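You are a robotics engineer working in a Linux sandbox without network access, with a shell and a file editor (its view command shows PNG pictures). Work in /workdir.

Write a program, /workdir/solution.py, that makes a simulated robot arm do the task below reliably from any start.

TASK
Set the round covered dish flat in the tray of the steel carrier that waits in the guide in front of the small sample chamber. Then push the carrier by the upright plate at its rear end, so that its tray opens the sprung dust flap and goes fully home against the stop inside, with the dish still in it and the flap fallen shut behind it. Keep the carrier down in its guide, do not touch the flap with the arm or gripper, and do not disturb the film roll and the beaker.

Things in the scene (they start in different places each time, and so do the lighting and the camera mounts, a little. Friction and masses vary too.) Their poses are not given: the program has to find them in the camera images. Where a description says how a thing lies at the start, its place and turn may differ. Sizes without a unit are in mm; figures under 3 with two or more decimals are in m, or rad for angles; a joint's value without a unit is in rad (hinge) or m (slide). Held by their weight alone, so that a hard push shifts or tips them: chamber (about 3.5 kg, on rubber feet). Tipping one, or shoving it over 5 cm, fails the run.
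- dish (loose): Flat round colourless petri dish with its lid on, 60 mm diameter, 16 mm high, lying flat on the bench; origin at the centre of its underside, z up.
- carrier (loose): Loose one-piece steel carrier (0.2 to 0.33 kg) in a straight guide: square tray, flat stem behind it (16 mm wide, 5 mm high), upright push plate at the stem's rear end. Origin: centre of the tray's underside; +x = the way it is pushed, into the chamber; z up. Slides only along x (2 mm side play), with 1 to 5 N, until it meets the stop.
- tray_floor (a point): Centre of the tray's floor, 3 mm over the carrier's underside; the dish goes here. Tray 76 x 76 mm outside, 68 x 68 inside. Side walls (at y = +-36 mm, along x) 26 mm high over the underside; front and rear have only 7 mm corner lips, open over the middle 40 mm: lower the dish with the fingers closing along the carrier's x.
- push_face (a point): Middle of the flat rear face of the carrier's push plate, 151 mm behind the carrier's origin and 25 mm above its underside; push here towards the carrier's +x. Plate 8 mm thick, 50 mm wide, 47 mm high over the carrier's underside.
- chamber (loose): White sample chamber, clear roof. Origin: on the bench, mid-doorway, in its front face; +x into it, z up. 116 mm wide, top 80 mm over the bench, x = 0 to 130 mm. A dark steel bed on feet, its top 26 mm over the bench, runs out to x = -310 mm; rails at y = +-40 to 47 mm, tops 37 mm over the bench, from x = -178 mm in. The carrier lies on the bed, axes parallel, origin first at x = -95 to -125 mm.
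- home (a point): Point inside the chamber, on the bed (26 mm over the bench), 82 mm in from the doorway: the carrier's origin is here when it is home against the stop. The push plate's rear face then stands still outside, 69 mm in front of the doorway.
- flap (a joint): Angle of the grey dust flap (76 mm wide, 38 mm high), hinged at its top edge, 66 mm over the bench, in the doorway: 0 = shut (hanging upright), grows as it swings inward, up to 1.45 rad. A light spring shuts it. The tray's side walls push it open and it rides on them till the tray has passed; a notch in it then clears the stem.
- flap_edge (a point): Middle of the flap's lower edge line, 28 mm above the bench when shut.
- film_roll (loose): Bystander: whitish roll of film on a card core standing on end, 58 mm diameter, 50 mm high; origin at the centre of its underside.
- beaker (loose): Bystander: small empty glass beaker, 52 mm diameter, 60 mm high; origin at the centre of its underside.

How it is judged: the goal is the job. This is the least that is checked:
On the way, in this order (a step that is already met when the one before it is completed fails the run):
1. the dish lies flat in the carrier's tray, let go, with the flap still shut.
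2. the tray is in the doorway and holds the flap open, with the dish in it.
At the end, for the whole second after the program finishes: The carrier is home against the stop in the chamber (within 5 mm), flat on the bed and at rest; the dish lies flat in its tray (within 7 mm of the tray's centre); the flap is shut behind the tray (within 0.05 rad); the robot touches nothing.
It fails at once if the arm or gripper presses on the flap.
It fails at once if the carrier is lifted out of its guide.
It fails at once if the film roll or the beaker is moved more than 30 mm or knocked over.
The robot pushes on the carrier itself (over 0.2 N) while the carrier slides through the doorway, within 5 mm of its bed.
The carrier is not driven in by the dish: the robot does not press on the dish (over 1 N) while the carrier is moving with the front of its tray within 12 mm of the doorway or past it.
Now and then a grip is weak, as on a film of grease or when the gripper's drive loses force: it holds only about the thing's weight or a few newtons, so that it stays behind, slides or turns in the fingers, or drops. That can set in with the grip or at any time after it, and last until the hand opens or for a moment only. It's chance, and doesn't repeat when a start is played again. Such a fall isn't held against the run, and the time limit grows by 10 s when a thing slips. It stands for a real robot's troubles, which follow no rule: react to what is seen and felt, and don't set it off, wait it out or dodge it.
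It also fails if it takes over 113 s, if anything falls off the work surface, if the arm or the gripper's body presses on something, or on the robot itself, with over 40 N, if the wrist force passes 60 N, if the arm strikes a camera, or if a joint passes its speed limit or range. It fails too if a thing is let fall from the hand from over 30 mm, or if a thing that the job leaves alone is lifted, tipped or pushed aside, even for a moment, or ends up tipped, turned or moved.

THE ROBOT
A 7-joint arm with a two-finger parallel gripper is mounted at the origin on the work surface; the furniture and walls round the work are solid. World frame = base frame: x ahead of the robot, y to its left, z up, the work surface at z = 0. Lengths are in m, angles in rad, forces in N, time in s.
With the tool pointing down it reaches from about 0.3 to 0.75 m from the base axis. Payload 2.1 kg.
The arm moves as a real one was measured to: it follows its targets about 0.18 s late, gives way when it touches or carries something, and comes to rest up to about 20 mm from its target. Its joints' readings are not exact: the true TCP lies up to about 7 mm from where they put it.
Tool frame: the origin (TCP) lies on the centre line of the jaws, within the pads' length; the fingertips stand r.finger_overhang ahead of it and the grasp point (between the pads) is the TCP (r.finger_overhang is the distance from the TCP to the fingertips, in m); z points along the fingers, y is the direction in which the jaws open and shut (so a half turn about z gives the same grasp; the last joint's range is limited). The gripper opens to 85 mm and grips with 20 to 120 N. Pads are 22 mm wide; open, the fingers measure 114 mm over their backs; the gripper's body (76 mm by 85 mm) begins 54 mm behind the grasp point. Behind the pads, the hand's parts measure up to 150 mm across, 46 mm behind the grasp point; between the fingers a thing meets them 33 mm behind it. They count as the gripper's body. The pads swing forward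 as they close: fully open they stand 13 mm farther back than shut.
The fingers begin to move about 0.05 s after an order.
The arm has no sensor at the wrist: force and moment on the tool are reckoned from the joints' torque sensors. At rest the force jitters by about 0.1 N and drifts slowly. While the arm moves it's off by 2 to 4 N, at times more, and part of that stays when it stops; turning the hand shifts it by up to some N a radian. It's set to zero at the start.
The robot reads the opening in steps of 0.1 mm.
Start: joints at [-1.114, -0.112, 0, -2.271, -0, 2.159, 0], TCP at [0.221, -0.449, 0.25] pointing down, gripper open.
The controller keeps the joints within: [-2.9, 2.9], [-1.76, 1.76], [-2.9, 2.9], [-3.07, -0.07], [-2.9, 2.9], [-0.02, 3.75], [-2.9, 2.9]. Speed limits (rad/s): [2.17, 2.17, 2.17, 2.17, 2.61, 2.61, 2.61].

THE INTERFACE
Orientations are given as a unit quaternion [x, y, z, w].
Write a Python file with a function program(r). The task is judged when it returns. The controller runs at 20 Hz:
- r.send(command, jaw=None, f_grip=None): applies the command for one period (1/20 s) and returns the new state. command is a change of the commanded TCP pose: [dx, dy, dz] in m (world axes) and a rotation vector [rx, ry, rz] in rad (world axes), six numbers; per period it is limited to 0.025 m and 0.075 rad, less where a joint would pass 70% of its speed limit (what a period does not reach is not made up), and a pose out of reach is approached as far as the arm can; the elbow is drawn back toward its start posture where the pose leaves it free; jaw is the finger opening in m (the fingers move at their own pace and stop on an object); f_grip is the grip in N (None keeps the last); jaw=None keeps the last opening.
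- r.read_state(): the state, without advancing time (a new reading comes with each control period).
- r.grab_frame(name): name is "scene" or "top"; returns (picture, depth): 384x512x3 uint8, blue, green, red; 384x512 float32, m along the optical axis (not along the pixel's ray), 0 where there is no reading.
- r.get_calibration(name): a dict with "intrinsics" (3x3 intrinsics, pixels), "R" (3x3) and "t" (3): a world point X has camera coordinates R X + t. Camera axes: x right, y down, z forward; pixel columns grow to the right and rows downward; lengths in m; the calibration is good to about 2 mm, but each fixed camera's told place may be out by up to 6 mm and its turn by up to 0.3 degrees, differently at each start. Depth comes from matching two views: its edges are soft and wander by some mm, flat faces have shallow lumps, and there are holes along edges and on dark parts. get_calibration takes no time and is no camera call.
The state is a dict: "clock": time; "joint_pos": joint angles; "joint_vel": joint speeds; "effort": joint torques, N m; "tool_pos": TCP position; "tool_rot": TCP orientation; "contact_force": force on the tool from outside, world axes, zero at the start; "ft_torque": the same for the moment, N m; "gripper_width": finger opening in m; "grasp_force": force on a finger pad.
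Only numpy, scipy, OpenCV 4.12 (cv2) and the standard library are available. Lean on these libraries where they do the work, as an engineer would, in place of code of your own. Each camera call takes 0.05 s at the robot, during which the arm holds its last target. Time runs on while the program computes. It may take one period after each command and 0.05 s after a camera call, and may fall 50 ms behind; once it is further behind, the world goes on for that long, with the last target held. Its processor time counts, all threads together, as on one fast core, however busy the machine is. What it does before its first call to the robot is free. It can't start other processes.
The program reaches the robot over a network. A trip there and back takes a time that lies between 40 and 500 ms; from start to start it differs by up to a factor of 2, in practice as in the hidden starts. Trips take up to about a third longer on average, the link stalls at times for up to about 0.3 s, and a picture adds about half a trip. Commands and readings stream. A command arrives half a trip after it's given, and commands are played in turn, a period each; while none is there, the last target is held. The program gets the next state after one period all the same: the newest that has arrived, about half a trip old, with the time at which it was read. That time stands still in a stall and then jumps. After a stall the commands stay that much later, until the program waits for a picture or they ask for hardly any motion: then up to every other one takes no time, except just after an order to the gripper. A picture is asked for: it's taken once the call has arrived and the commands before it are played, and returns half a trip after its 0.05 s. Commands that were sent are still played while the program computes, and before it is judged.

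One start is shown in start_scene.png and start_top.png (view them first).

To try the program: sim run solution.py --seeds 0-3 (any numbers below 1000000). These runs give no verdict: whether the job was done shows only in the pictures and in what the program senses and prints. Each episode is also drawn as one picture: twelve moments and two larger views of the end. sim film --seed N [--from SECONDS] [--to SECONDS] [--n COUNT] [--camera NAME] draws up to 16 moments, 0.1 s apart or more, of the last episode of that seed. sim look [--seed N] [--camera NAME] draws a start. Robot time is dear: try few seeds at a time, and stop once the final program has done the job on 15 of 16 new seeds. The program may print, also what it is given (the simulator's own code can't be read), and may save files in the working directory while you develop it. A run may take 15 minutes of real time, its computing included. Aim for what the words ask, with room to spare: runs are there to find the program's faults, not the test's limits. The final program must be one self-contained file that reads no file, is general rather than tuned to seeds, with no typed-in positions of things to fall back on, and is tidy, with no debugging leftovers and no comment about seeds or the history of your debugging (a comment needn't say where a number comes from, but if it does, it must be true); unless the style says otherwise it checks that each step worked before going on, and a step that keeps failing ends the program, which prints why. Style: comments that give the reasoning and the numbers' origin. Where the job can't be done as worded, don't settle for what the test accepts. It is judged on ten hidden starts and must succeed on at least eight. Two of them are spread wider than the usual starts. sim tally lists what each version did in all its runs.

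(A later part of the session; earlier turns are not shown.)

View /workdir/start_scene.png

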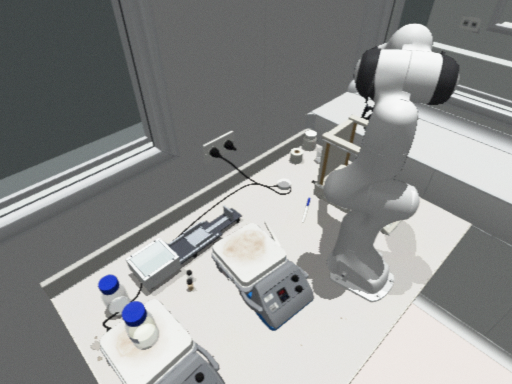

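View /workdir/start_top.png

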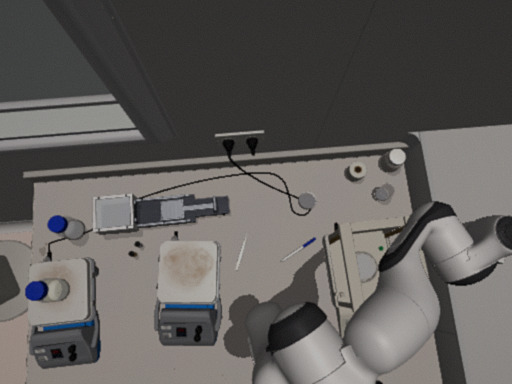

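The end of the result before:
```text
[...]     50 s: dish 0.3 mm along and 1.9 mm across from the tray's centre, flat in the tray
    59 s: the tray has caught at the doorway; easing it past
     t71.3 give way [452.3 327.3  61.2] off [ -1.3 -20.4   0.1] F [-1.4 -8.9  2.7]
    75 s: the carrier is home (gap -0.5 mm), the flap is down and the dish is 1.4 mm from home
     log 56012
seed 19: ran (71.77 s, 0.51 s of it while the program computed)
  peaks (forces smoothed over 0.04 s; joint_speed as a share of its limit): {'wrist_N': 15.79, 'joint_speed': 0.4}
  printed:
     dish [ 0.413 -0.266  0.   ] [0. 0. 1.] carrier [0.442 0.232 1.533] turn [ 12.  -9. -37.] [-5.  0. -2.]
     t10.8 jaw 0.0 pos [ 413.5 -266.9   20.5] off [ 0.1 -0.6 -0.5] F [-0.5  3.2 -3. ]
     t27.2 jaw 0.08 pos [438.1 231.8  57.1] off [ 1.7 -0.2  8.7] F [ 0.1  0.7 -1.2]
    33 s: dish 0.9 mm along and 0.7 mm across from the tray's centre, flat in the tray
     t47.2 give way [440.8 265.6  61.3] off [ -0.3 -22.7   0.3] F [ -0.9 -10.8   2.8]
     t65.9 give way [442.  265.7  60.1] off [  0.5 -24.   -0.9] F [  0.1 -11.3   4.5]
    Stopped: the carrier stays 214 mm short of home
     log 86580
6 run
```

```bash
cd /workdir && cat -n solution.py | sed -n 1,380p
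```

```bash
cd /workdir && cat -n solution.py | sed -n 380,800p; cat shim.py t7.py t11.py ed.py; ls -t logs | head -20
```

```text
     1	"""Set the petri dish in the carrier's tray and push the carrier home into the chamber.
     2	
     3	The dish has only 4 mm of room on each side of the tray, while camera and arm are each out by
     4	up to 7 mm. Three things close that gap:
     5	  * everything is measured with the top camera, also the arm itself (by the dark cap on its
     6	    wrist), so that the camera's error cancels and the arm's is taken out;
     7	  * an integrator trims away the error that joint friction leaves;
     8	  * the dish enters the tray tilted, so that its own side leads it past the wall, and turns
     9	    flat between the loosened pads as it meets the floor.
    10	The doorway is tighter than the guide, so the tray often catches there and is eased past.
    11	
    12	Units are m, rad, N and s. Sizes are from the task description unless marked as measured.
    13	"""
    14	from collections import deque, namedtuple
    15	
    16	import numpy as np
    17	from scipy import ndimage, optimize
    18	from scipy.spatial import cKDTree
    19	from scipy.spatial.transform import Rotation
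    20	
    21	DT = 0.05
    22	TIME_LIMIT = 113.0
    23	UP = np.array([0.0, 0.0, 1.0])
    24	ALL, NONE = np.eye(3), np.zeros((3, 3))     # sets of directions are given as projections
    25	
    26	DISH_RADIUS, DISH_HEIGHT = 0.030, 0.016
    27	BED_Z, FLOOR_Z, WALL_Z, PLATE_Z = 0.026, 0.029, 0.052, 0.073   # heights over the bench
    28	PLATE_BEHIND = 0.151        # push face behind the tray's centre
    29	HOME = 0.082                # tray's centre inside the doorway when it is home
    30	AT_DOOR = -0.038            # tray's centre when its front reaches the doorway
    31	PAD_HALF_WIDTH = 0.011
    32	
    33	# The fixed furniture leaves a free lane along y: hotplate and balance end at x = 0.33, plugs
    34	# and window frame begin at 0.55 (measured in the depth pictures). The hand travels in the lane
    35	# and makes its large turns at the hub, where the lane is widest.
    36	LANE_X = 0.42
    37	TRAVEL_Z = 0.115            # the tilted dish then passes some 15 mm over the push plate
    38	HUB = np.array([LANE_X, -0.05, 0.125])
    39	OVER_BALANCE_Z = 0.40       # the balance beside the start pose is 0.32 high (measured)
    40	
    41	# The TCP is put this far over the dish's underside. On a 60 mm dish the fingertips stand about
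    42	# 14 mm ahead of it, so the lowest corner of a leaning pad keeps about 4 mm off the ground.
    43	GRASP_HEIGHT = 0.021
    44	GRIP_FORCE = 40.0
    45	CARRY_SPEED = 0.16          # slow enough that a dish that slips out is not thrown far
    46	OPENING = 0.080
    47	# Tilted by 20 degrees the dish is 61.9 mm wide in the 68 mm tray, and its low side is a ramp
    48	# 5.5 mm wide that forgives a miss on that side. So the aim is a little towards the low side.
    49	ENTRY_TILT = np.radians(20)
    50	ENTRY_SHIFT = 0.003
    51	
    52	Dish = namedtuple("Dish", "base normal")        # centre of the underside; unit normal
    53	Grasp = namedtuple("Grasp", "pos turn entry_turn low_side")
    54	
    55	
    56	class StepFailed(Exception):
    57	    """A step did not work; the message says why."""
    58	
    59	
    60	# ------------------------------------------------------------------------------------ geometry
    61	
    62	def unit(v):
    63	    return v / np.linalg.norm(v, axis=-1, keepdims=True)
    64	
    65	
    66	def heading(yaw):
    67	    return np.array([np.cos(yaw), np.sin(yaw), 0.0])
    68	
    69	
    70	def at_height(pos, z):
    71	    return np.array([pos[0], pos[1], z])
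    72	
    73	
    74	def place(pose, points):
    75	    """World coordinates of points given in a frame (x, y, yaw) that lies on the bench."""
    76	    axes = np.array([heading(pose[2]), heading(pose[2] + np.pi / 2), UP])
    77	    return np.asarray(points) @ axes + at_height(pose, 0.0)
    78	
    79	
    80	def slid(pose, along, across=0.0):
    81	    return np.array([*place(pose, [along, across, 0.0])[:2], pose[2]])
    82	
    83	
    84	def local(pose, point):
    85	    """Inverse of place()."""
    86	    return place((0.0, 0.0, -pose[2]), point - at_height(pose, 0.0))
    87	
    88	
    89	def orientation(turn):
    90	    """Tool orientation of turn = (lean to +x, lean to +y, yaw); zero is straight down.
    91	
    92	    Turns are interpolated number by number. The yaw is never wrapped, so the last joint always
    93	    goes the way round that its range allows.
    94	    """
    95	    turn = np.asarray(turn, float)
    96	    lean = Rotation.from_rotvec(np.cross(UP, turn * [1, 1, 0]))
    97	    return lean * Rotation.from_rotvec(turn * UP) * Rotation.from_quat([1, 0, 0, 0])
    98	
    99	
   100	def leaning(yaw, lean):
   101	    """The turn that leans the hand about its closing axis, towards the tool's +x."""
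   102	    return lean * heading(yaw) + yaw * UP
   103	
   104	
   105	def outward_yaw(guide):
   106	    """Direction across the guide that points away from the robot."""
   107	    across = heading(guide[2] + np.pi / 2)
   108	    across *= np.sign(across[:2] @ guide[:2])
   109	    return np.arctan2(across[1], across[0])
   110	
   111	
   112	def minimise(cost, start, steps):
   113	    """Nelder-Mead from start, with first steps of the given sizes."""
   114	    start, steps, n = np.array(start, float), np.array(steps), len(start)
   115	    options = dict(initial_simplex=np.vstack([np.zeros(n), np.eye(n)]), xatol=0.02, fatol=np.inf)
   116	    fit = optimize.minimize(lambda d: cost(start + d * steps), np.zeros(n),
   117	                            method="Nelder-Mead", options=options)
   118	    return start + fit.x * steps
   119	
   120	
   121	# ---------------------------------------------------------------------------------- perception
   122	
   123	class Camera:
   124	    def __init__(self, r, name):
   125	        calibration = r.get_calibration(name)
   126	        self.r, self.name, self.levelled = r, name, False
   127	        self.K, self.R = np.array(calibration["intrinsics"]), np.array(calibration["R"])
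   128	        self.centre = -self.R.T @ np.array(calibration["t"])
   129	        v, u = np.mgrid[:384, :512]
   130	        self.pixel_rays = np.dstack([u, v, np.ones_like(u)]) @ np.linalg.inv(self.K).T
   131	
   132	    def points(self, depth):
   133	        return self.centre + self.pixel_rays @ self.R * depth[..., None]
   134	
   135	    def project(self, points):
   136	        p = (points - self.centre) @ (self.K @ self.R).T
   137	        return p[..., :2] / p[..., 2:]
   138	
   139	    def level(self, depth):
   140	        """Take out the errors of height and tilt: the bench is known to be the plane z = 0."""
   141	        p = self.points(depth)[::2, ::2].reshape(-1, 3)
   142	        p = p[abs(p[:, 2]) < 0.025]
   143	        basis = np.c_[p[:, :2], np.ones(len(p))]
   144	        on_bench = np.ones(len(p), bool)
   145	        for tolerance in (0.010, 0.006, 0.004, 0.004):
   146	            plane = np.linalg.lstsq(basis[on_bench], p[on_bench, 2], rcond=None)[0]
   147	            on_bench = abs(basis @ plane - p[:, 2]) < tolerance
   148	        fix = Rotation.from_rotvec([-plane[1], plane[0], 0]).as_matrix()
   149	        self.R = self.R @ fix.T
   150	        self.centre[2] = -np.mean((p[on_bench] - self.centre) @ fix[2])
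   151	        self.levelled = True
   152	
   153	    def look(self, count=1):
   154	        """The mean of several frames, which lessens depth noise and fills holes."""
   155	        pictures, depths = map(np.array, zip(*[self.r.grab_frame(self.name) for _ in range(count)]))
   156	        readings = (depths > 0).sum(0)
   157	        depth = np.where(readings > 0, depths.sum(0) / np.maximum(readings, 1), np.nan)
   158	        if not self.levelled:
   159	            self.level(depth)
   160	        return View(self, pictures.mean((0, 3)), self.points(depth))
   161	
   162	
   163	class View:
   164	    """One look: the grey value, world point and height of every pixel."""
   165	
   166	    def __init__(self, camera, grey, points):
   167	        self.camera, self.grey, self.points = camera, grey, points
   168	        holes = np.isnan(points[..., 2])
   169	        nearest = ndimage.distance_transform_edt(holes, return_distances=False, return_indices=True)
   170	        self.height = points[..., 2][tuple(nearest)]
   171	
   172	    def sample(self, image, points):
   173	        uv = self.camera.project(points)
   174	        return ndimage.map_coordinates(image, [uv[..., 1], uv[..., 0]], order=1, mode="nearest")
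   175	
   176	    def misfit(self, pose, relief):
   177	        """Mean height error of a model's surface points, each capped against outliers."""
   178	        p = place(pose, relief)
   179	        return np.mean(np.minimum(abs(self.sample(self.height, p) - p[:, 2]), 0.025))
   180	
   181	    def contrast(self, pose, edges):
   182	        """Mean step in grey across a model's edges."""
   183	        bright, dark = self.sample(self.grey, place(pose, edges))
   184	        return np.mean(bright - dark)
   185	
   186	
   187	def patch(x0, x1, y0, y1, z, step=0.006):
   188	    xs = np.linspace(x0, x1, int(abs(x1 - x0) / step) + 1)
   189	    ys = np.linspace(y0, y1, int(abs(y1 - y0) / step) + 1)
   190	    return np.array([(x, y, z) for x in xs for y in ys])
   191	
   192	
   193	def edge(x0, x1, y0, y1, z, bright_side):
   194	    """Pairs of points, about 3/4 of a pixel to the bright and to the dark side of an edge."""
   195	    points, step = patch(x0, x1, y0, y1, z, 0.002), 0.0025 * np.array([*bright_side, 0])
   196	    return np.stack([points + step, points - step])
   197	
   198	
   199	def mirrored(points):
   200	    return np.concatenate([points, points * [1, -1, 1]], axis=-2)
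   201	
   202	
   203	# Roof, wide and narrow part of the bed (the latter measured), and bare bench round them.
   204	GUIDE_RELIEF = mirrored(np.vstack([
   205	    patch(0.004, 0.126, 0.003, 0.054, 0.080), patch(-0.17, -0.02, 0.003, 0.046, 0.031),
   206	    patch(-0.306, -0.20, 0.003, 0.026, 0.027), patch(-0.32, -0.21, 0.046, 0.060, 0.0),
   207	    patch(-0.17, -0.02, 0.068, 0.075, 0.0), patch(-0.335, -0.325, 0.003, 0.03, 0.0)]))
   208	# The white roof frame and the steel rails and carrier are brighter than what lies beside them.
   209	GUIDE_EDGES = mirrored(np.hstack([
   210	    edge(0.01, 0.12, 0.058, 0.058, 0.080, (0, -1)), edge(0.0, 0.0, 0.0, 0.05, 0.080, (1, 0)),
   211	    edge(-0.17, -0.02, 0.047, 0.047, 0.037, (0, -1)), edge(-0.17, -0.02, 0.040, 0.040, 0.037, (0, 1))]))
   212	STEM_EDGES = mirrored(edge(-0.125, -0.048, 0.008, 0.008, 0.031, (0, -1)))
   213	CARRIER_EDGES = np.hstack([STEM_EDGES, mirrored(np.hstack([
   214	    edge(0.038, 0.038, 0.001, 0.018, FLOOR_Z, (-1, 0)), edge(-0.038, -0.038, 0.012, 0.022, FLOOR_Z, (1, 0))]))])
   215	PLATE_TOP = patch(-0.147, -0.147, -0.018, 0.018, PLATE_Z, 0.003)
   216	PLATE_EDGES = mirrored(edge(-0.143, -0.143, 0.012, 0.022, PLATE_Z, (-1, 0)))
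   217	
   218	
   219	def find_guide(view):
   220	    """The chamber's pose, roughly: the relief is tried at every roof-high plateau."""
   221	    inside = ndimage.distance_transform_edt(abs(view.height - 0.080) < 0.010)
   222	    peaks = (inside == ndimage.maximum_filter(inside, 31)) & (inside > 10) & ~np.isnan(view.points[..., 2])
   223	    poses = [slid((*roof[:2], yaw), -0.065) for roof in view.points[peaks][:20]
   224	             for yaw in np.arange(-np.pi, np.pi, 0.07)]
   225	    if not poses:
   226	        raise StepFailed("the chamber is not in sight")
   227	    pose = min(poses, key=lambda p: view.misfit(p, GUIDE_RELIEF))
   228	    pose = minimise(lambda p: view.misfit(p, GUIDE_RELIEF), pose, [0.005, 0.005, 0.03])
   229	    if view.misfit(pose, GUIDE_RELIEF) > 0.008:     # true fits gave 3 to 4 mm
   230	        raise StepFailed("nothing in sight has the shape of the chamber and its bed")
   231	    return pose
   232	
   233	
   234	def find_carrier(view, guide):
   235	    """Poses of the chamber and of the waiting carrier, from edges in the colour picture, which
   236	    are much sharper than those in the depth."""
   237	    tries = [slid(guide, x, y) for x in np.arange(-0.150, -0.060, 0.003) for y in (-0.003, 0.0, 0.003)]
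   238	    carrier = max(tries, key=lambda p: view.contrast(p, CARRIER_EDGES))
   239	    slide = local(guide, at_height(carrier, 0.0))[0]
   240	
   241	    def cost(p):    # fitted as one, the long guide and the stem give the yaw a long baseline
   242	        return -2 * view.contrast(p[:3], GUIDE_EDGES) - view.contrast(slid(p[:3], p[3]), CARRIER_EDGES)
   243	
   244	    *guide, slide = minimise(cost, [*slid(carrier, -slide), slide], [0.002, 0.002, 0.01, 0.002])
   245	    across = minimise(lambda y: -view.contrast(slid(guide, slide, y[0]), STEM_EDGES), [0.0], [0.001])[0]
   246	    # The carrier has side play, but the stem alone is coarse at 3.4 mm a pixel: meet half way.
   247	    carrier = slid(guide, slide, across / 2)
   248	    if view.contrast(carrier, CARRIER_EDGES) < 10:   # true fits gave 40 grey levels and more
   249	        raise StepFailed("the carrier is not in sight in its guide")
   250	    return np.array(guide), carrier
   251	
   252	
   253	def refind_guide(view, guide):
   254	    return minimise(lambda p: -view.contrast(p, GUIDE_EDGES), guide, [0.002, 0.002, 0.005])
   255	
   256	
   257	def gap_to_home(view, guide):
   258	    """How far the carrier is short of home, by its push plate, which stays outside."""
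   259	    rough = max(np.arange(-0.13, HOME + 0.02, 0.002),
   260	                key=lambda x: view.sample(view.height, place(slid(guide, x), PLATE_TOP)).mean())
   261	    return HOME - max(rough + np.arange(-0.006, 0.006, 0.0005),
   262	                      key=lambda x: view.contrast(slid(guide, x), PLATE_EDGES))
   263	
   264	
   265	def look_through_roof(view, guide):
   266	    """Check the inside of the chamber, in colour only, as the depth sees the roof.
   267	    Returns the dish's distance from home."""
   268	    home = slid(guide, HOME)
   269	    # An open flap would hide the stem just inside the doorway.
   270	    if view.contrast(guide, mirrored(edge(0.018, 0.034, 0.008, 0.008, 0.031, (0, -1)))) < 2:
   271	        raise StepFailed("the flap does not look shut")
   272	    ring = np.array([heading(a) for a in np.linspace(0, 2 * np.pi, 48, endpoint=False)])
   273	    rim = np.stack([ring * (DISH_RADIUS + d) + (FLOOR_Z + DISH_HEIGHT) * UP for d in (-0.003, 0.003)])
   274	    x, y, _ = max(patch(-0.012, 0.012, -0.007, 0.007, 0.0, 0.001),
   275	                  key=lambda p: view.contrast(slid(home, p[0], p[1]), rim))
   276	    if view.contrast(slid(home, x, y), rim) < 2:
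   277	        raise StepFailed("the dish cannot be seen in the chamber")
   278	    return np.hypot(x, y)
   279	
   280	
   281	def fit_dish(view, ground, seed):
   282	    """Fit a soft-edged disc, which may be tilted, to the heights round the point seed.
   283	    Returns None unless it has the dish's size and explains the heights."""
   284	    near = np.linalg.norm(view.points[..., :2] - seed[:2], axis=2) < 0.045
   285	    near &= view.height < seed[2] + 0.04
   286	    eye, z, below = view.camera.centre, view.height[near], ground[near]
   287	    rays = view.points[near] - eye
   288	
   289	    def residuals(p):
   290	        top, normal, radius = p[:3], unit(np.array([p[3], p[4], 1.0])), p[5]
   291	        lid = eye + rays * ((top - eye) @ normal / (rays @ normal))[:, None]
   292	        # Seen aslant, the soft outline is half way up the near side and at the top of the far
   293	        # side: on average a quarter of the height under the lid.
   294	        middle = top - normal * DISH_HEIGHT / 4
   295	        hit = eye + rays * ((middle - eye) @ normal / (rays @ normal))[:, None]
   296	        cover = 0.5 - 0.5 * np.tanh((np.linalg.norm(hit - middle, axis=1) - radius) / 0.004)
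   297	        return below + (lid[:, 2] - below) * cover - z
   298	
   299	    if near.sum() < 300:        # the full circle has about 500 pixels: something hides it
   300	        return None
   301	    fit = optimize.least_squares(residuals, [*seed, 0, 0, DISH_RADIUS], loss="soft_l1", f_scale=0.002,
   302	                                 x_scale=[1, 1, 1, 30, 30, 1], max_nfev=30)
   303	    if abs(fit.x[5] - DISH_RADIUS) > 0.005 or np.mean(abs(fit.fun)) > 0.0035:
   304	        return None
   305	    normal = unit(np.array([*fit.x[3:5], 1.0]))
   306	    if normal[2] > np.cos(np.radians(8)):       # the depth's lumps alone mimic a few degrees
   307	        normal = UP
   308	    base = fit.x[:3] - normal * DISH_HEIGHT
   309	    return Dish(at_height(base, 0.0) if base[2] < 0.004 else base, normal)
   310	
   311	
   312	def find_dish(view, ground, max_rise):
   313	    """The dish: a disc that stands up to max_rise over the height picture ground. Or None."""
   314	    rise, reach = view.height - ground, np.linalg.norm(view.points[..., :2], axis=2)
   315	    raised = (rise > 0.007) & (rise < max_rise) & (view.height < 0.10)
   316	    inside = ndimage.distance_transform_edt(raised)
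   317	    peaks = (inside >= ndimage.maximum_filter(inside, 9) - 0.5) & (inside > 4.5) & (reach > 0.25) & (reach < 0.8)
   318	    for seed in view.points[peaks][np.argsort(-inside[peaks])][:12]:
   319	        dish = fit_dish(view, ground, seed)
   320	        if dish:
   321	            return dish
   322	    return None
   323	
   324	
   325	# The wrist's dark cap is a shallow dome on the tool axis that does not turn with the last joint.
   326	# Measured in the pictures, over a sweep of leans and against a touch of the bench: its radius,
   327	# its slope, its crown's distance behind the TCP, and how far the rim lies below the crown.
   328	CAP_RADIUS, CAP_SLOPE, CAP_BEHIND, CAP_DOME = 0.033, 0.176, 0.337, 0.004
   329	
   330	
   331	def wrist_frame(state):
   332	    """The tool's orientation without the last joint's turn."""
   333	    return Rotation.from_quat(state["tool_rot"]) * Rotation.from_rotvec(-state["joint_pos"][6] * UP)
   334	
   335	
   336	def wrist_error(state):
   337	    """The part of the TCP's error that the cap does not show.
   338	
   339	    Measured by gripping the dish at several yaws and leans and seeing where that left it: the hand
   340	    hangs as if joint 6 were out by 0.019 rad and joint 5 by 0.015 rad.
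   341	    """
   342	    return CAP_BEHIND * wrist_frame(state).apply([-0.019, -0.015 * np.sin(state["joint_pos"][5]), 0.0])
   343	
   344	
   345	def find_arm_error(view, state):
   346	    """Where the camera sees the cap, less where the joints put it; None if it is hidden."""
   347	    link = wrist_frame(state)
   348	    told = state["tool_pos"] - CAP_BEHIND * link.apply(UP)
   349	    axes = link.apply([[1, 0, CAP_SLOPE], [0, 1, 0]])
   350	    normal = unit(np.cross(*axes))
   351	    angles = np.linspace(0, 2 * np.pi, 60, endpoint=False)
   352	    circle = np.c_[np.cos(angles), np.sin(angles)] @ axes
   353	
   354	    def rim_steps(centre):
   355	        rim = centre + CAP_DOME * normal
   356	        return (view.sample(view.grey, rim + (CAP_RADIUS + 0.002) * circle)
   357	                - view.sample(view.grey, rim + (CAP_RADIUS - 0.002) * circle))
   358	
   359	    def cost(shift):    # the root keeps the faint part of the rim from being outvoted
   360	        return -np.sqrt(np.maximum(rim_steps(centre + shift @ axes), 0) + 5).sum()
   361	
   362	    centre = told
   363	    for reach in (0.018, 0.003):    # the depth gives the cap's plane, the colour its place in it
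   364	        offsets = view.points - centre
   365	        on_cap = np.linalg.norm(offsets, axis=2) < 0.024
   366	        if on_cap.sum() < 30:
   367	            return None
   368	        ray = unit(centre - view.camera.centre)
   369	        centre = centre + ray * np.median(offsets[on_cap] @ normal) / (ray @ normal)
   370	        shifts = patch(-reach, reach, -reach, reach, 0.0, 0.003)[:, :2]
   371	        centre = centre + minimise(cost, min(shifts, key=cost), [0.001, 0.001]) @ axes
   372	    if np.mean(rim_steps(centre) > 10) < 0.45 or np.linalg.norm(centre - told) > 0.022:
   373	        return None
   374	    return centre - told
   375	
   376	
   377	# ------------------------------------------------------------------------------ grasp planning
   378	
   379	# The open hand as balls (x, y, z, radius) in the tool frame. Those of the wrist, and of the
   380	# handle that sticks out from it, are measured in the depth pictures.
```

```text
   380	# handle that sticks out from it, are measured in the depth pictures.
   381	HAND_BALLS = np.array(
   382	    [(x, side * y, z, radius) for side in (-1, 1) for x, y, z, radius in
   383	     [(-0.005, 0.048, 0.0, 0.008), (0.005, 0.048, 0.0, 0.008), (0, 0.050, -0.022, 0.015),
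   384	      (0, 0.057, -0.046, 0.020), (0, 0.040, -0.075, 0.025)]]
   385	    + [(0, 0, z, 0.046) for z in (-0.10, -0.15, -0.20, -0.25, -0.30)] + [(0.048, 0.048, -0.18, 0.036)])
   386	# The arm's links (Franka dimensions, which reproduce the start pose): shoulder height, upper
   387	# arm, forearm, the forearm's bend against its joint axis, and the wrist's two offsets.
   388	SHOULDER, UPPER_ARM, FOREARM, FOREARM_BEND, WRIST_OFFSET, TOOL_LENGTH = 0.333, 0.3266, 0.3928, 0.2117, 0.088, 0.2614
   389	
   390	
   391	def arm_balls(positions, turns):
   392	    """Balls that cover hand, wrist and forearm at each pose, with the elbow upright as the
   393	    controller keeps it. Also says whether the wrist's joints are comfortable at all poses."""
   394	    axes = orientation(turns).as_matrix()
   395	    tool_z = axes[..., 2]
   396	    top = positions - TOOL_LENGTH * tool_z
   397	    link = unit(top * [1, 1, 0])
   398	    for _ in range(4):          # the wrist's centre and the forearm's direction depend on each other
   399	        wrist = top - WRIST_OFFSET * link
   400	        radial, span = unit(wrist * [1, 1, 0]), np.linalg.norm(wrist - SHOULDER * UP, axis=1)
   401	        corner = np.arccos(np.clip((FOREARM**2 + span**2 - UPPER_ARM**2) / (2 * FOREARM * span), -1, 1))
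   402	        pitch = np.arcsin((wrist[:, 2] - SHOULDER) / span) - corner - FOREARM_BEND
   403	        forearm = np.cos(pitch)[:, None] * radial + np.sin(pitch)[:, None] * UP
   404	        bend = forearm - np.sum(forearm * tool_z, 1, keepdims=True) * tool_z
   405	        link = unit(bend)
   406	    left = np.cross(link, tool_z)
   407	    last_joint = np.arctan2(link[:, 1], link[:, 0]) - turns[:, 2]
   408	    # Keep off the last joint's stop at 2.9, and off the straight wrist, where joints 5 and 7 spin.
   409	    comfortable = np.all(abs(last_joint) < 2.55) and np.all(np.sum(bend * radial, 1) > 0.15)
   410	    links = np.stack([wrist, wrist + 0.07 * left, wrist - 0.09 * forearm + 0.06 * left,
   411	                      wrist - 0.16 * forearm, wrist - 0.25 * forearm], 1)
   412	    hand = positions[:, None] + HAND_BALLS[:, :3] @ axes.transpose(0, 2, 1)
   413	    return np.hstack([hand, links]), np.r_[HAND_BALLS[:, 3], 0.062, 0.055, 0.055, 0.060, 0.060], comfortable
   414	
   415	
   416	def obstacle_points(views, dish, state):
   417	    """What the cameras see at the start, without the bench, the dish and the robot."""
   418	    p = np.vstack([view.points.reshape(-1, 3) for view in views])
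   419	    p = p[(p[:, 2] > 0.012) & (p[:, 2] < 0.55) & (p[:, 0] > 0.15) & (p[:, 0] < 0.65) & (abs(p[:, 1]) < 0.8)]
   420	    robot = (np.linalg.norm(p[:, :2] - state["tool_pos"][:2], axis=1) < 0.10) | ((p[:, 2] > 0.35) & (p[:, 0] < LANE_X))
   421	    p = p[~robot & (np.linalg.norm(p - dish.base, axis=1) > 0.05)]
   422	    # Stray points at depth edges have few neighbours.
   423	    p = p[np.isfinite(cKDTree(p).query(p, k=[6], distance_upper_bound=0.012)[0][:, 0])]
   424	    # Sides turned from the cameras are unseen, so things are continued downward. The soft depth
   425	    # shows the beaker's thin rim about 12 mm too low, so low things are also continued upward.
   426	    standing = p[p[:, 0] < 0.53]
   427	    p = np.vstack([p, p[(p[:, 2] > 0.03) & (p[:, 2] < 0.06)] + 0.012 * UP]
   428	                  + [standing - drop * UP for drop in (0.02, 0.04, 0.07)])
   429	    cells = np.round(p / 0.005).astype(int)
   430	    return p[np.unique(cells @ [1, 1000, 1000000], return_index=True)[1]]
   431	
   432	
   433	def route(goal):
   434	    """Way points from the hub to the travel height over goal. Plugs stick out of the wall
   435	    beside the hub, so a goal beyond them is reached by keeping to the lane."""
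   436	    beyond = [np.array([LANE_X, goal[1] - 0.05, TRAVEL_Z])] if goal[1] > HUB[1] + 0.10 else []
   437	    return beyond + [at_height(goal, TRAVEL_Z)]
   438	
   439	
   440	def plan_grasp(dish, carrier, obstacles):
   441	    """The grasp that keeps the arm clearest, both at the dish and later at the tray.
   442	
   443	    The hand leans about its closing axis. That takes the wrist away from the balance or the
   444	    wall, and once the hand is stood nearly upright over the tray, the dish has its entry tilt.
   445	    """
   446	    tray_yaw = outward_yaw(carrier)
   447	    in_tray = np.linalg.norm(dish.base[:2] - carrier[:2]) < 0.025
   448	    # In the tray the fingers have to go through its open ends, whatever the soft depth says.
   449	    yaws = [tray_yaw] if in_tray else np.arange(-3.2, 2.4, 0.15)
   450	    tree = cKDTree(obstacles[obstacles[:, 2] > dish.base[2] + (0.045 if in_tray else 0.012)])
   451	    high_tree = cKDTree(obstacles[obstacles[:, 2] > 0.09])
   452	
   453	    def clearance(among, positions, turns):
   454	        centres, radii, comfortable = arm_balls(np.array(positions), np.array(turns))
   455	        if not comfortable:
   456	            return -1.0
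   457	        return min(np.min(among.query(centres, distance_upper_bound=0.085)[0] - radii), 0.022)
   458	
   459	    pos = dish.base + GRASP_HEIGHT * dish.normal
   460	    way = [HUB] + route(pos)
   461	    way = [*way, *np.linspace(way[-2], way[-1], 5)[1:-1], pos + 0.03 * UP, pos]
   462	    best_score, best_room, best = -np.inf, -np.inf, None
   463	    for lean in np.radians([0, 10, 15, 20, 25, -10, -20, -25]):
   464	        tilt = -ENTRY_TILT if lean >= 0 else ENTRY_TILT
   465	        entry_turn = leaning(tray_yaw, lean + tilt)
   466	        at_tray = [at_height(carrier, z) for z in (0.05, 0.08, TRAVEL_Z)]
   467	        tray_room = clearance(high_tree, at_tray, [entry_turn] * 3)
   468	        for yaw in yaws:
   469	            turn = leaning(yaw, lean) + dish.normal * [1, 1, 0]
   470	            room = min(tray_room, clearance(tree, way, [turn] * len(way)))
   471	            # With room to spare, prefer an upright hand at the tray, and little turning on the
   472	            # way: errors common to grasp and release then cancel.
   473	            score = room - 0.035 * abs(lean + tilt) - 0.004 * abs(yaw - tray_yaw)
   474	            if score > best_score:
   475	                best_score, best_room = score, room
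   476	                best = Grasp(pos, turn, entry_turn, np.sign(tilt) * heading(tray_yaw))
   477	    if best_room < -0.006:      # the balls and the soft depth are together about that much too fat
   478	        raise StepFailed("the hand has no room to grasp the dish")
   479	    return best
   480	
   481	
   482	# -------------------------------------------------------------------------------------- motion
   483	
   484	class Arm:
   485	    """Moves the TCP in the top camera's coordinates."""
   486	
   487	    def __init__(self, r, state, lag):
   488	        self.r, self.state, self.lag = r, state, lag
   489	        self.error = np.zeros(3)        # the cap as seen, less the cap as the joints put it
   490	        self.trim = np.zeros(3)         # added to the target against friction and sag
   491	        self.target, self.sent = self.pos, np.array(state["tool_pos"])
   492	        tool_x = Rotation.from_quat(state["tool_rot"]).apply([1, 0, 0])
   493	        self.turn = np.arctan2(tool_x[1], tool_x[0]) * UP
   494	        self.recent = deque([self.target], maxlen=round(lag / DT) + 1)
   495	
   496	    @property
   497	    def pos(self):
   498	        return self.state["tool_pos"] + self.error + wrist_error(self.state)
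   499	
   500	    @property
   501	    def rot(self):
   502	        return Rotation.from_quat(self.state["tool_rot"])
   503	
   504	    @property
   505	    def force(self):
   506	        return np.array(self.state["contact_force"])
   507	
   508	    def step(self, target, turn=None, trimmed=ALL, **grip):
   509	        """One period. Friction leaves the arm up to 10 mm off, so while it moves slowly the
   510	        error against the target of one lag ago is integrated, in the directions trimmed."""
   511	        turn = self.turn if turn is None else turn
   512	        self.recent.append(target)
   513	        if np.linalg.norm(np.diff(self.recent, axis=0), axis=1).max() < 0.06 * DT:
   514	            # A loop that is all delay is stable up to a gain of 1.57 / lag.
   515	            self.trim += 0.7 / self.lag * DT * trimmed @ (self.recent[0] - self.pos)
   516	            self.trim = np.clip(self.trim, -0.02, 0.02)
   517	        shift = target - self.error - wrist_error(self.state) + self.trim - self.sent
   518	        shift *= 0.023 / max(np.linalg.norm(shift), 0.023)     # the controller drops what is over 25 mm
   519	        rotation = (orientation(turn) * orientation(self.turn).inv()).as_rotvec()
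   520	        self.state = self.r.send([*shift, *rotation], **grip)
   521	        self.target, self.turn, self.sent = target, turn, self.sent + shift
   522	
   523	    def move(self, goal, turn=None, speed=0.25, stop=None, steady=False, **options):
   524	        """Go straight to goal, easing in and out unless steady. False if stop() cut it short."""
   525	        start, start_turn = self.target, self.turn
   526	        turn = start_turn if turn is None else turn
   527	        # A mean 0.85 rad/s peaks at 1.34, under the controller's 1.5 rad/s. A change of lean counts
   528	        # 2.5-fold, as the nearly straight wrist turns its joints by that much more.
   529	        angle = abs(turn[2] - start_turn[2]) + 2.5 * np.linalg.norm(turn[:2] - start_turn[:2])
   530	        seconds = max(np.linalg.norm(goal - start) / speed, angle / 0.85, DT if steady else 0.5)
   531	        for share in np.linspace(0, 1, int(np.ceil(seconds / DT)) + 1)[1:]:
   532	            share = share if steady else 0.5 - 0.5 * np.cos(np.pi * share)
   533	            if speed > 0.1:     # the trim belongs to one place and direction of motion
   534	                self.trim *= 0.9
   535	            self.step(start + share * (goal - start), start_turn + share * (turn - start_turn), **options)
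   536	            if stop and stop():
   537	                return False
   538	        return True
   539	
   540	    def hold(self, seconds, until=None, trimmed=NONE, **grip):
   541	        """Keep the target for a time; True if until() ended the wait."""
   542	        for _ in range(round(seconds / DT)):
   543	            self.step(self.target, trimmed=trimmed, **grip)
   544	            if until and until():
   545	                return True
   546	        return False
   547	
   548	    def rest(self):
   549	        """Wait until the commands are played and the arm has stopped."""
   550	        self.hold(self.lag)
   551	        self.hold(1.0, until=lambda: np.abs(self.state["joint_vel"]).max() < 0.03)
   552	
   553	    def settle(self, tolerance, stop=None):
   554	        """Trim until the arm has been at its target for a few periods, for 3 s at the most."""
   555	        misses = deque([np.inf] * 4, maxlen=4)
   556	
   557	        def done():
   558	            misses.append(np.linalg.norm(self.pos - self.target))
   559	            return max(misses) < tolerance or (stop and stop())
   560	
   561	        self.hold(3.0, until=done, trimmed=ALL)
   562	
   563	    def give_way(self, directions):
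   564	        """Stop pressing in the given directions: aim where the arm actually is."""
   565	        here, trim = self.target + directions @ (self.pos - self.target), directions @ self.trim
   566	        self.trim, self.target = self.trim - trim, self.target + trim
   567	        self.move(here, speed=0.06, steady=True, trimmed=NONE)
   568	
   569	    def set_jaw(self, width):
   570	        """Order the fingers and wait until they have stopped."""
   571	        self.hold(self.lag + 0.1, jaw=width, f_grip=GRIP_FORCE)
   572	        widths = deque([np.inf] * 4, maxlen=4)
   573	
   574	        def stopped():
   575	            widths.append(self.state["gripper_width"])
   576	            return np.ptp(widths) < 0.0003 and (abs(widths[-1] - width) < 0.003 or self.state["grasp_force"] > 0)
   577	
   578	        self.hold(1.0, until=stopped)
   579	
   580	    def calibrate(self, camera):
   581	        """Measure the arm's error here. If the cap is hidden, the last measurement stands."""
   582	        self.rest()
   583	        view = camera.look()
   584	        self.hold(2 * DT)
   585	        error = find_arm_error(view, self.state)
   586	        if error is None:
   587	            print("the wrist's cap is hidden; keeping the last calibration")
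   588	            return
   589	        self.target = self.target + error - self.error
   590	        self.recent.extend([self.target] * self.recent.maxlen)
   591	        self.error = error
   592	
   593	    def is_empty(self):
   594	        """The fingers keep closing once the dish is gone. However it may have turned, a dish
   595	        that is still held keeps them 16 mm apart, and must not be dropped."""
   596	        return self.state["gripper_width"] < 0.012
   597	
   598	
   599	def only(direction):
   600	    return np.outer(direction, direction)
   601	
   602	
   603	# ------------------------------------------------------------------------------------- the job
   604	
   605	class Job:
   606	    def __init__(self, r):
   607	        self.top, scene = Camera(r, "top"), Camera(r, "scene")
   608	        start = r.read_state()
   609	        view, side_view = self.top.look(3), scene.look()
   610	        # Each of the four pictures takes 0.05 s and 1.5 trips, and the state is half a trip old.
   611	        # From a command to the reading of its effect is a trip, the arm's 0.18 s and a good period.
   612	        trip = (r.read_state()["clock"] - start["clock"] - 4 * 0.05) / (4 * 1.5 - 0.5)
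   613	        self.arm = Arm(r, r.read_state(), lag=float(np.clip(trip, 0.04, 0.7)) + 0.25)
   614	
   615	        self.guide, self.carrier = find_carrier(view, find_guide(view))
   616	        self.dish = find_dish(view, np.zeros_like(view.height), 0.024)
   617	        if self.dish is None:
   618	            raise StepFailed("the dish is not in sight")
   619	        self.obstacles = obstacle_points([view, side_view], self.dish, start)
   620	        # The scene without the dish, against which it is found again wherever it gets to.
   621	        under_dish = ndimage.binary_closing(np.linalg.norm(view.points - self.dish.base, axis=2) < 0.047)
   622	        self.ground = np.where(under_dish & (view.height < 0.025), 0.0, view.height)
   623	        self.aim_along = 0.0        # correction along the guide, learnt from a miss
   624	
   625	        # For the push the pads' edges face the plate and the wrist's handle faces the robot. The
   626	        # hand leans 10 degrees away from the wall's plugs, and 8 degrees back, so that only the
< truncated lines 248-255 >
...t_height(arm.target, OVER_BALANCE_Z), jaw=OPENING)
   635	        arm.move(at_height(HUB, OVER_BALANCE_Z), grasp.turn * UP, speed=0.28)
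   636	        for _ in range(4):
   637	            try:
   638	                self.set_down(grasp, self.pick_up(grasp))
   639	            except StepFailed as trouble:
   640	                print(f"{arm.state['clock']:.0f} s: {trouble}")
   641	            if self.look_for_dish():
   642	                break
   643	            grasp = plan_grasp(self.dish, self.carrier, self.obstacles)
   644	        else:
   645	            raise StepFailed("the dish is not in the tray after four tries")
   646	        for extra_force in (5.0, 9.0):
   647	            self.push(extra_force)
   648	            view = self.top.look()
   649	            self.guide = refind_guide(view, self.guide)
   650	            gap = gap_to_home(view, self.guide)
   651	            if gap < 0.003:     # 5 mm are allowed; at the stop this reads -0.5 to 2 mm
   652	                offset = look_through_roof(view, self.guide)
   653	                print(f"{arm.state['clock']:.0f} s: the carrier is home (gap {1000 * gap:.1f} mm), "
   654	                      f"the flap is down and the dish is {1000 * offset:.1f} mm from home")
   655	                return
   656	            self.carrier = slid(self.guide, HOME - gap)
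   657	        raise StepFailed(f"the carrier stays {1000 * gap:.0f} mm short of home")
   658	
   659	    def to_hub(self, turn, speed=0.25, stop=None):
   660	        """Straight up, back along the route, and only then turn the hand. False if stopped."""
   661	        arm = self.arm
   662	        if np.linalg.norm(arm.target[:2] - HUB[:2]) > 0.01:
   663	            above, *way = *route(arm.target)[::-1], HUB
   664	            if not (arm.move(above, speed=0.12, stop=stop)
   665	                    and all(arm.move(point, speed=speed, stop=stop) for point in way)):
   666	                return False
   667	        return arm.move(HUB, turn, stop=stop)
   668	
   669	    def pick_up(self, grasp):
   670	        """Grasp the dish; returns its centre in the tool frame."""
   671	        arm = self.arm
   672	        arm.move(HUB, grasp.turn, jaw=OPENING)
   673	        for point in route(grasp.pos):
   674	            arm.move(point)
   675	        arm.move(at_height(grasp.pos, 0.085), speed=0.1)
   676	        arm.calibrate(self.top)
   677	        # The force reading is off by up to 4 N in motion, so 8 N is a sure touch.
   678	        free = arm.force[2]
   679	
   680	        def blocked():
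   681	            return arm.force[2] - free > 8.0
   682	
   683	        arm.move(grasp.pos + 0.025 * UP, speed=0.035)
   684	        if arm.move(grasp.pos, speed=0.018, steady=True, stop=blocked):
   685	            arm.settle(0.0018, stop=blocked)
   686	        if arm.pos[2] - grasp.pos[2] > 0.006:
   687	            raise StepFailed("a finger met something on the way down to the dish")
   688	        arm.set_jaw(0.0)
   689	        if abs(arm.state["gripper_width"] - 2 * DISH_RADIUS) > 0.006:
   690	            raise StepFailed("the fingers did not close across the dish")
   691	        # Closing has centred the dish between the pads; otherwise it is where it was seen.
   692	        centre = self.dish.base + self.dish.normal * DISH_HEIGHT / 2
   693	        return arm.rot.inv().apply(centre - arm.pos) * [1, 0, 1]
   694	
   695	    def set_down(self, grasp, in_hand):
   696	        """Carry the dish over, lower it tilted into the tray, lay it flat and let go."""
   697	        arm = self.arm
   698	        # The TCP as the tilted dish meets the floor: its lowest corner is 18 mm under its centre.
   699	        landing = (place(self.carrier, [self.aim_along, 0.0, FLOOR_Z + 0.018]) + ENTRY_SHIFT * grasp.low_side
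   700	                   - orientation(grasp.entry_turn).apply(in_hand))
   701	        to_wall_top = (WALL_Z - FLOOR_Z) * UP
   702	
   703	        def carry(goal, speed, **options):
   704	            arm.move(goal, speed=speed, stop=arm.is_empty, **options)
   705	            if arm.is_empty():
   706	                raise StepFailed("the dish slipped out of the fingers")
   707	
   708	        def pressing(force=5.0):
   709	            return arm.force[2] - free > force or arm.is_empty()
   710	
   711	        def pressing_hard():
   712	            return pressing(8.0)
   713	
   714	        if not self.to_hub(grasp.entry_turn, CARRY_SPEED, stop=arm.is_empty):
   715	            raise StepFailed("the dish slipped out of the fingers")
   716	        for point in route(landing)[:-1]:
   717	            carry(point, CARRY_SPEED)
   718	        carry(landing + to_wall_top + 0.023 * UP, 0.1)
   719	        arm.calibrate(self.top)
   720	        for retreat in (0.004, 0.004, None):
   721	            carry(landing + to_wall_top + 0.003 * UP, 0.018, steady=True)
   722	            arm.settle(0.0012, stop=arm.is_empty)
   723	            free = arm.force[2]
   724	            # No trim across the tray: pushing on a wall with about 6 N could roll the carrier over.
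   725	            if arm.move(landing, speed=0.016, steady=True, stop=pressing, trimmed=only(self.forward)):
   726	                break
   727	            arm.hold(arm.lag)
   728	            if arm.pos[2] < (landing + to_wall_top)[2] - 0.008 or arm.is_empty():
   729	                # It only brushed the wall, or met the floor early.
   730	                arm.move(landing, speed=0.016, steady=True, trimmed=NONE, stop=pressing_hard)
   731	                break
   732	            if retreat is None:     # let go where it stands; the next look finds it
   733	                break
   734	            print(f"{arm.state['clock']:.0f} s: the dish's low edge is on the wall; aiming further in")
   735	            carry(at_height(arm.target, landing[2] + 0.020) + to_wall_top, 0.05, trimmed=NONE)
   736	            landing = landing - retreat * grasp.low_side
   737	            carry(landing + to_wall_top + 0.020 * UP, 0.02)
   738	        # The pads are squeezed by 2 mm. With most of that let out they are a loose hinge, in which
   739	        # the dish turns flat about its low edge, over the last 10 mm, and stays centred.
   740	        arm.hold(0.3, jaw=arm.state["gripper_width"] + 0.0015)
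   741	        if arm.move(arm.target - 0.011 * UP, speed=0.012, steady=True, trimmed=NONE, stop=pressing_hard):
   742	            arm.hold(0.3)
   743	        arm.set_jaw(OPENING)
   744	
   745	    def look_for_dish(self):
   746	        """Withdraw and find the dish; True if it lies well in the tray."""
   747	        arm = self.arm
   748	        # The wrist hides the bench under it: look from the hub for a dish near the tray, and
   749	        # from further along the lane for one that was lost early.
   750	        lookouts = [HUB, HUB + [0, 0.20, 0.03], HUB + [0, 0.42, 0.03]]
   751	        if arm.target[1] < HUB[1] + 0.15:
   752	            lookouts = lookouts[1:] + lookouts[:1]
   753	        if arm.state["gripper_width"] < OPENING - 0.005:
   754	            arm.set_jaw(OPENING)
   755	        self.to_hub(self.push_turn)
   756	        for lookout in lookouts:
   757	            if not np.allclose(arm.target, lookout):
   758	                arm.move(lookout)
   759	            arm.hold(0.2)
   760	            view = self.top.look(2)
   761	            dish = find_dish(view, self.ground, 0.06)
   762	            if dish:
   763	                break
   764	        else:
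   765	            raise StepFailed("the dish is lost from sight")
   766	        self.dish = dish
   767	        if lookout is HUB and np.linalg.norm(dish.base[:2] - self.carrier[:2]) < 0.02:
   768	            self.guide, self.carrier = find_carrier(view, self.guide)
   769	        along, across, z = local(self.carrier, dish.base)
   770	        flat = dish.normal is UP and abs(z - FLOOR_Z) < 0.004 and np.hypot(along, across) < 0.015
   771	        print(f"{arm.state['clock']:.0f} s: dish {1000 * along:.1f} mm along and {1000 * across:.1f} mm "
   772	              f"across from the tray's centre, {'flat in' if flat else 'not in'} the tray")
   773	        # 7 mm are allowed. The walls keep it within 4 mm across, which leaves 5.7 mm along.
   774	        # Setting it again takes 28 s and the push up to 30 s, so late in the run that has to do.
   775	        if flat and abs(along) < (0.0045 if arm.state["clock"] < TIME_LIMIT - 58 else 0.0057):
   776	            return True
   777	        if flat:
   778	            self.aim_along -= along / 2     # half, as part of a miss is chance
   779	        if lookout is not HUB:
   780	            arm.move(HUB)
   781	        return False
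   782	
   783	    def push(self, extra_force):
   784	        """Push the carrier with closed fingers until it is felt to meet the stop, and withdraw."""
   785	        arm, forward = self.arm, self.forward
   786	        slide = local(self.guide, at_height(self.carrier, 0.0))[0]
   787	        corner = orientation(self.push_turn).apply([0, 0, arm.r.finger_overhang]) + PAD_HALF_WIDTH * forward
   788	
   789	        def tcp_for(x):
   790	            """With the tray's centre at x and the fingertips' leading edge on the plate, a little
   791	            under its middle. They sink on the way, so that friction holds the carrier down."""
   792	            return place(self.guide, [x - PLATE_BEHIND, 0.0, BED_Z + 0.017 + 0.02 * (HOME - x)]) - corner
   793	
   794	        def tray_x():
   795	            return (arm.pos - tcp_for(0.0)) @ forward
   796	
   797	        start = tcp_for(slide - 0.030)
   798	        arm.move(HUB, self.push_turn, jaw=0.0)
   799	        for point in route(start):
   800	            arm.move(point)

import pickle, sys
_program = program
_ev=[]
_step=Arm.step
def step(self,*a,**k):
    _step(self,*a,**k);f=sys._getframe(1)
    while f.f_code.co_name not in('run','pick_up','set_down','look_for_dish','push','ease_past_jamb'):f=f.f_back
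    _ev.append(('s',f.f_code.co_name,self.target.copy(),self.pos,self.trim.copy(),self.state,self.recent[0],f.f_lineno))
Arm.step=step
_fae=find_arm_error
def find_arm_error(v,s):
    e=_fae(v,s);print(' t%.1f arm err'%s['clock'],None if e is None else (e*1e3).round(1),'q',s['joint_pos'].round(2));_ev.append(('cap',s));return e
_pg=plan_grasp
def plan_grasp(d,c,o):
    g=_pg(d,c,o);print(' dish',d.base.round(3),d.normal.round(2),'carrier',c.round(3),'turn',np.degrees(g.turn).round(),np.degrees(g.entry_turn).round());return g
_sj=Arm.set_jaw
def set_jaw(self,w):
    print(' t%.1f jaw'%self.state['clock'],w,'pos',(self.pos*1e3).round(1),'off',((self.pos-self.target)*1e3).round(1),'F',self.force.round(1));_sj(self,w)
Arm.set_jaw=set_jaw
class _R:
    def __init__(s,r):s.r=r
    def __getattr__(s,n):return getattr(s.r,n)
    def grab_frame(s,n):
        f=s.r.grab_frame(n);_ev.append(('f',n,f));return f
def program(r):
    try:_program(_R(r))
    finally:
        k=int(abs(r.get_calibration('top')['t'][0])*1e7)%100000;print(' log',k)
        pickle.dump((_ev,{n:r.get_calibration(n) for n in('top','scene')}),open('logs/%d.pkl'%k,'wb'))

_gw=Arm.give_way
def give_way(self,d):
    print(' t%.1f give way'%self.state['clock'],(self.pos*1e3).round(1),'off',((self.pos-self.target)*1e3).round(1),'F',self.force.round(1));_gw(self,d)
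Arm.give_way=give_way
import pickle,sys,cv2
import solution as s, numpy as np
from scipy.spatial.transform import Rotation
np.set_printoptions(precision=3,suppress=True,linewidth=200)
class R:
    def __init__(s,cal):s.cal=cal;s.q=[]
    def get_calibration(s,n):return s.cal[n]
    def grab_frame(s,n):return s.q.pop(0)
def load(k):
    ev,cal=pickle.load(open('logs/%s.pkl'%k,'rb'));r=R(cal);cam=s.Camera(r,'top');out=[];q=[]
    for e in ev+[('end',)]:
        if e[0]=='f' and e[1]=='top':q.append(e[2])
        elif q:r.q=q;out.append([cam.look(len(q)),None]);q=[]
        if e[0]=='cap':out[-1][1]=e[1]
    return out
if __name__=='__main__':
  rows=[];caps=[]
  for k in sys.argv[1:]:
    V=load(k);g,c=s.find_carrier(V[0][0],s.find_guide(V[0][0]));row=[]
    looks=[v for v,st in V[1:] if st is None]
    for v in [looks[0],looks[-1]]:
        y,x=np.mgrid[.07:-.07:-.0004,-.33:.05:.0004]
        im=np.clip(v.sample(v.grey,s.place(g,np.dstack([x,y,0*x+.03])))*1.5,0,255).astype('u1');im[175,::6]=255;row.append(im)
        sl=max(np.arange(-.13,.09,.002),key=lambda x:v.contrast(s.slid(g,x),s.CARRIER_EDGES))
        p=s.minimise(lambda p:-v.contrast(p,s.CARRIER_EDGES),s.slid(g,sl),[.002,.002,.01]);print(k,s.local(g,s.at_height(p,0))*1e3,np.degrees(p[2]-g[2]))
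    rows.append(np.hstack(row))
    for v,st in V:
        if st is None:continue
        e=s.find_arm_error(v,st);link=Rotation.from_quat(st["tool_rot"])*Rotation.from_rotvec(-st["joint_pos"][6]*s.UP)
        c0=st["tool_pos"]-s.CAP_BEHIND*link.apply(s.UP)+e;x,y=np.mgrid[.058:-.058:-.0005,-.058:.058:.0005]
        im=np.clip(v.sample(v.grey,c0+np.dstack([x,y])@link.apply([[1,0,.176],[0,1,0]]))*1.7,0,255).astype('u1');cv2.circle(im,(116,116),65,255);caps.append(im)
  cv2.imwrite('a.png',np.vstack(rows))
from t7 import *
ims=[]
for k in sys.argv[1:]:
    V=load(k);g,c=s.find_carrier(V[0][0],s.find_guide(V[0][0]));looks=[v for v,st in V[1:] if st is None]
    ev,_=pickle.load(open('logs/%s.pkl'%k,'rb'));L=[e for e in ev if e[0]=='s'];T=np.array([e[2] for e in L]);P=np.array([e[3] for e in L]);ks=[]
    for i in range(25,len(L)):
        past=T[i-24:i+1][::-1];j=np.linalg.norm(past-P[i-1],axis=1).argmin()
        if 0<j<24 and np.linalg.norm(past[j-1]-past[j+1])>.02:ks.append(j)
    old=[j for j in range(25) if np.allclose(T[60-j],L[60][6])]
    v=looks[-1];g2=s.minimise(lambda p:-v.contrast(p,s.GUIDE_EDGES),g,[.002,.002,.005])
    y,x=np.mgrid[.065:-.065:-.0005,-.09:.14:.0005];im=v.sample(v.grey,s.place(g2,np.dstack([x,y,0*x+.045])))
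    m=im[60:200,240:420];im=np.clip((im-np.median(m))*6+128,0,255).astype('u1');im=cv2.cvtColor(im,8);cv2.circle(im,(344,130),60,(0,0,255));cv2.putText(im,k,(5,20),0,.6,(0,255,0));ims.append(im)
    # what else moved
    d=np.abs(v.height-V[0][0].height);P0=V[0][0].points;m=(P0[...,1]<-.08)&(P0[...,1]>-.5)&(P0[...,0]>.36)&(P0[...,0]<.57)&(V[0][0].height>.028)&(V[0][0].height<.07)&(v.height<.1)
    print(k,'lag',np.percentile(ks,[10,50,90]),old,'chamber moved',(g2-g)*[1e3,1e3,57.3],'bystander px',m.sum(),'changed',(d[m]>.015).sum())
while len(ims)%4:ims.append(0*ims[0])
cv2.imwrite('a.png',np.vstack([np.hstack(ims[i:i+4]) for i in range(0,len(ims),4)]))
s=open('solution.py').read()
def rep(a,b):
    global s
    assert s.count(a)==1,a
    s=s.replace(a,b)
def between(a,b,new):
    global s
    i=s.index(a);j=s.index(b,i);s=s[:i]+new+s[j:]
def save():open('solution.py','w').write(s)
56012.pkl
86580.pkl
98333.pkl
12729.pkl
77056.pkl
90658.pkl
26875.pkl
43995.pkl
53146.pkl
12001.pkl
89453.pkl
93349.pkl
67350.pkl
18579.pkl
90583.pkl
4803.pkl
94299.pkl
```

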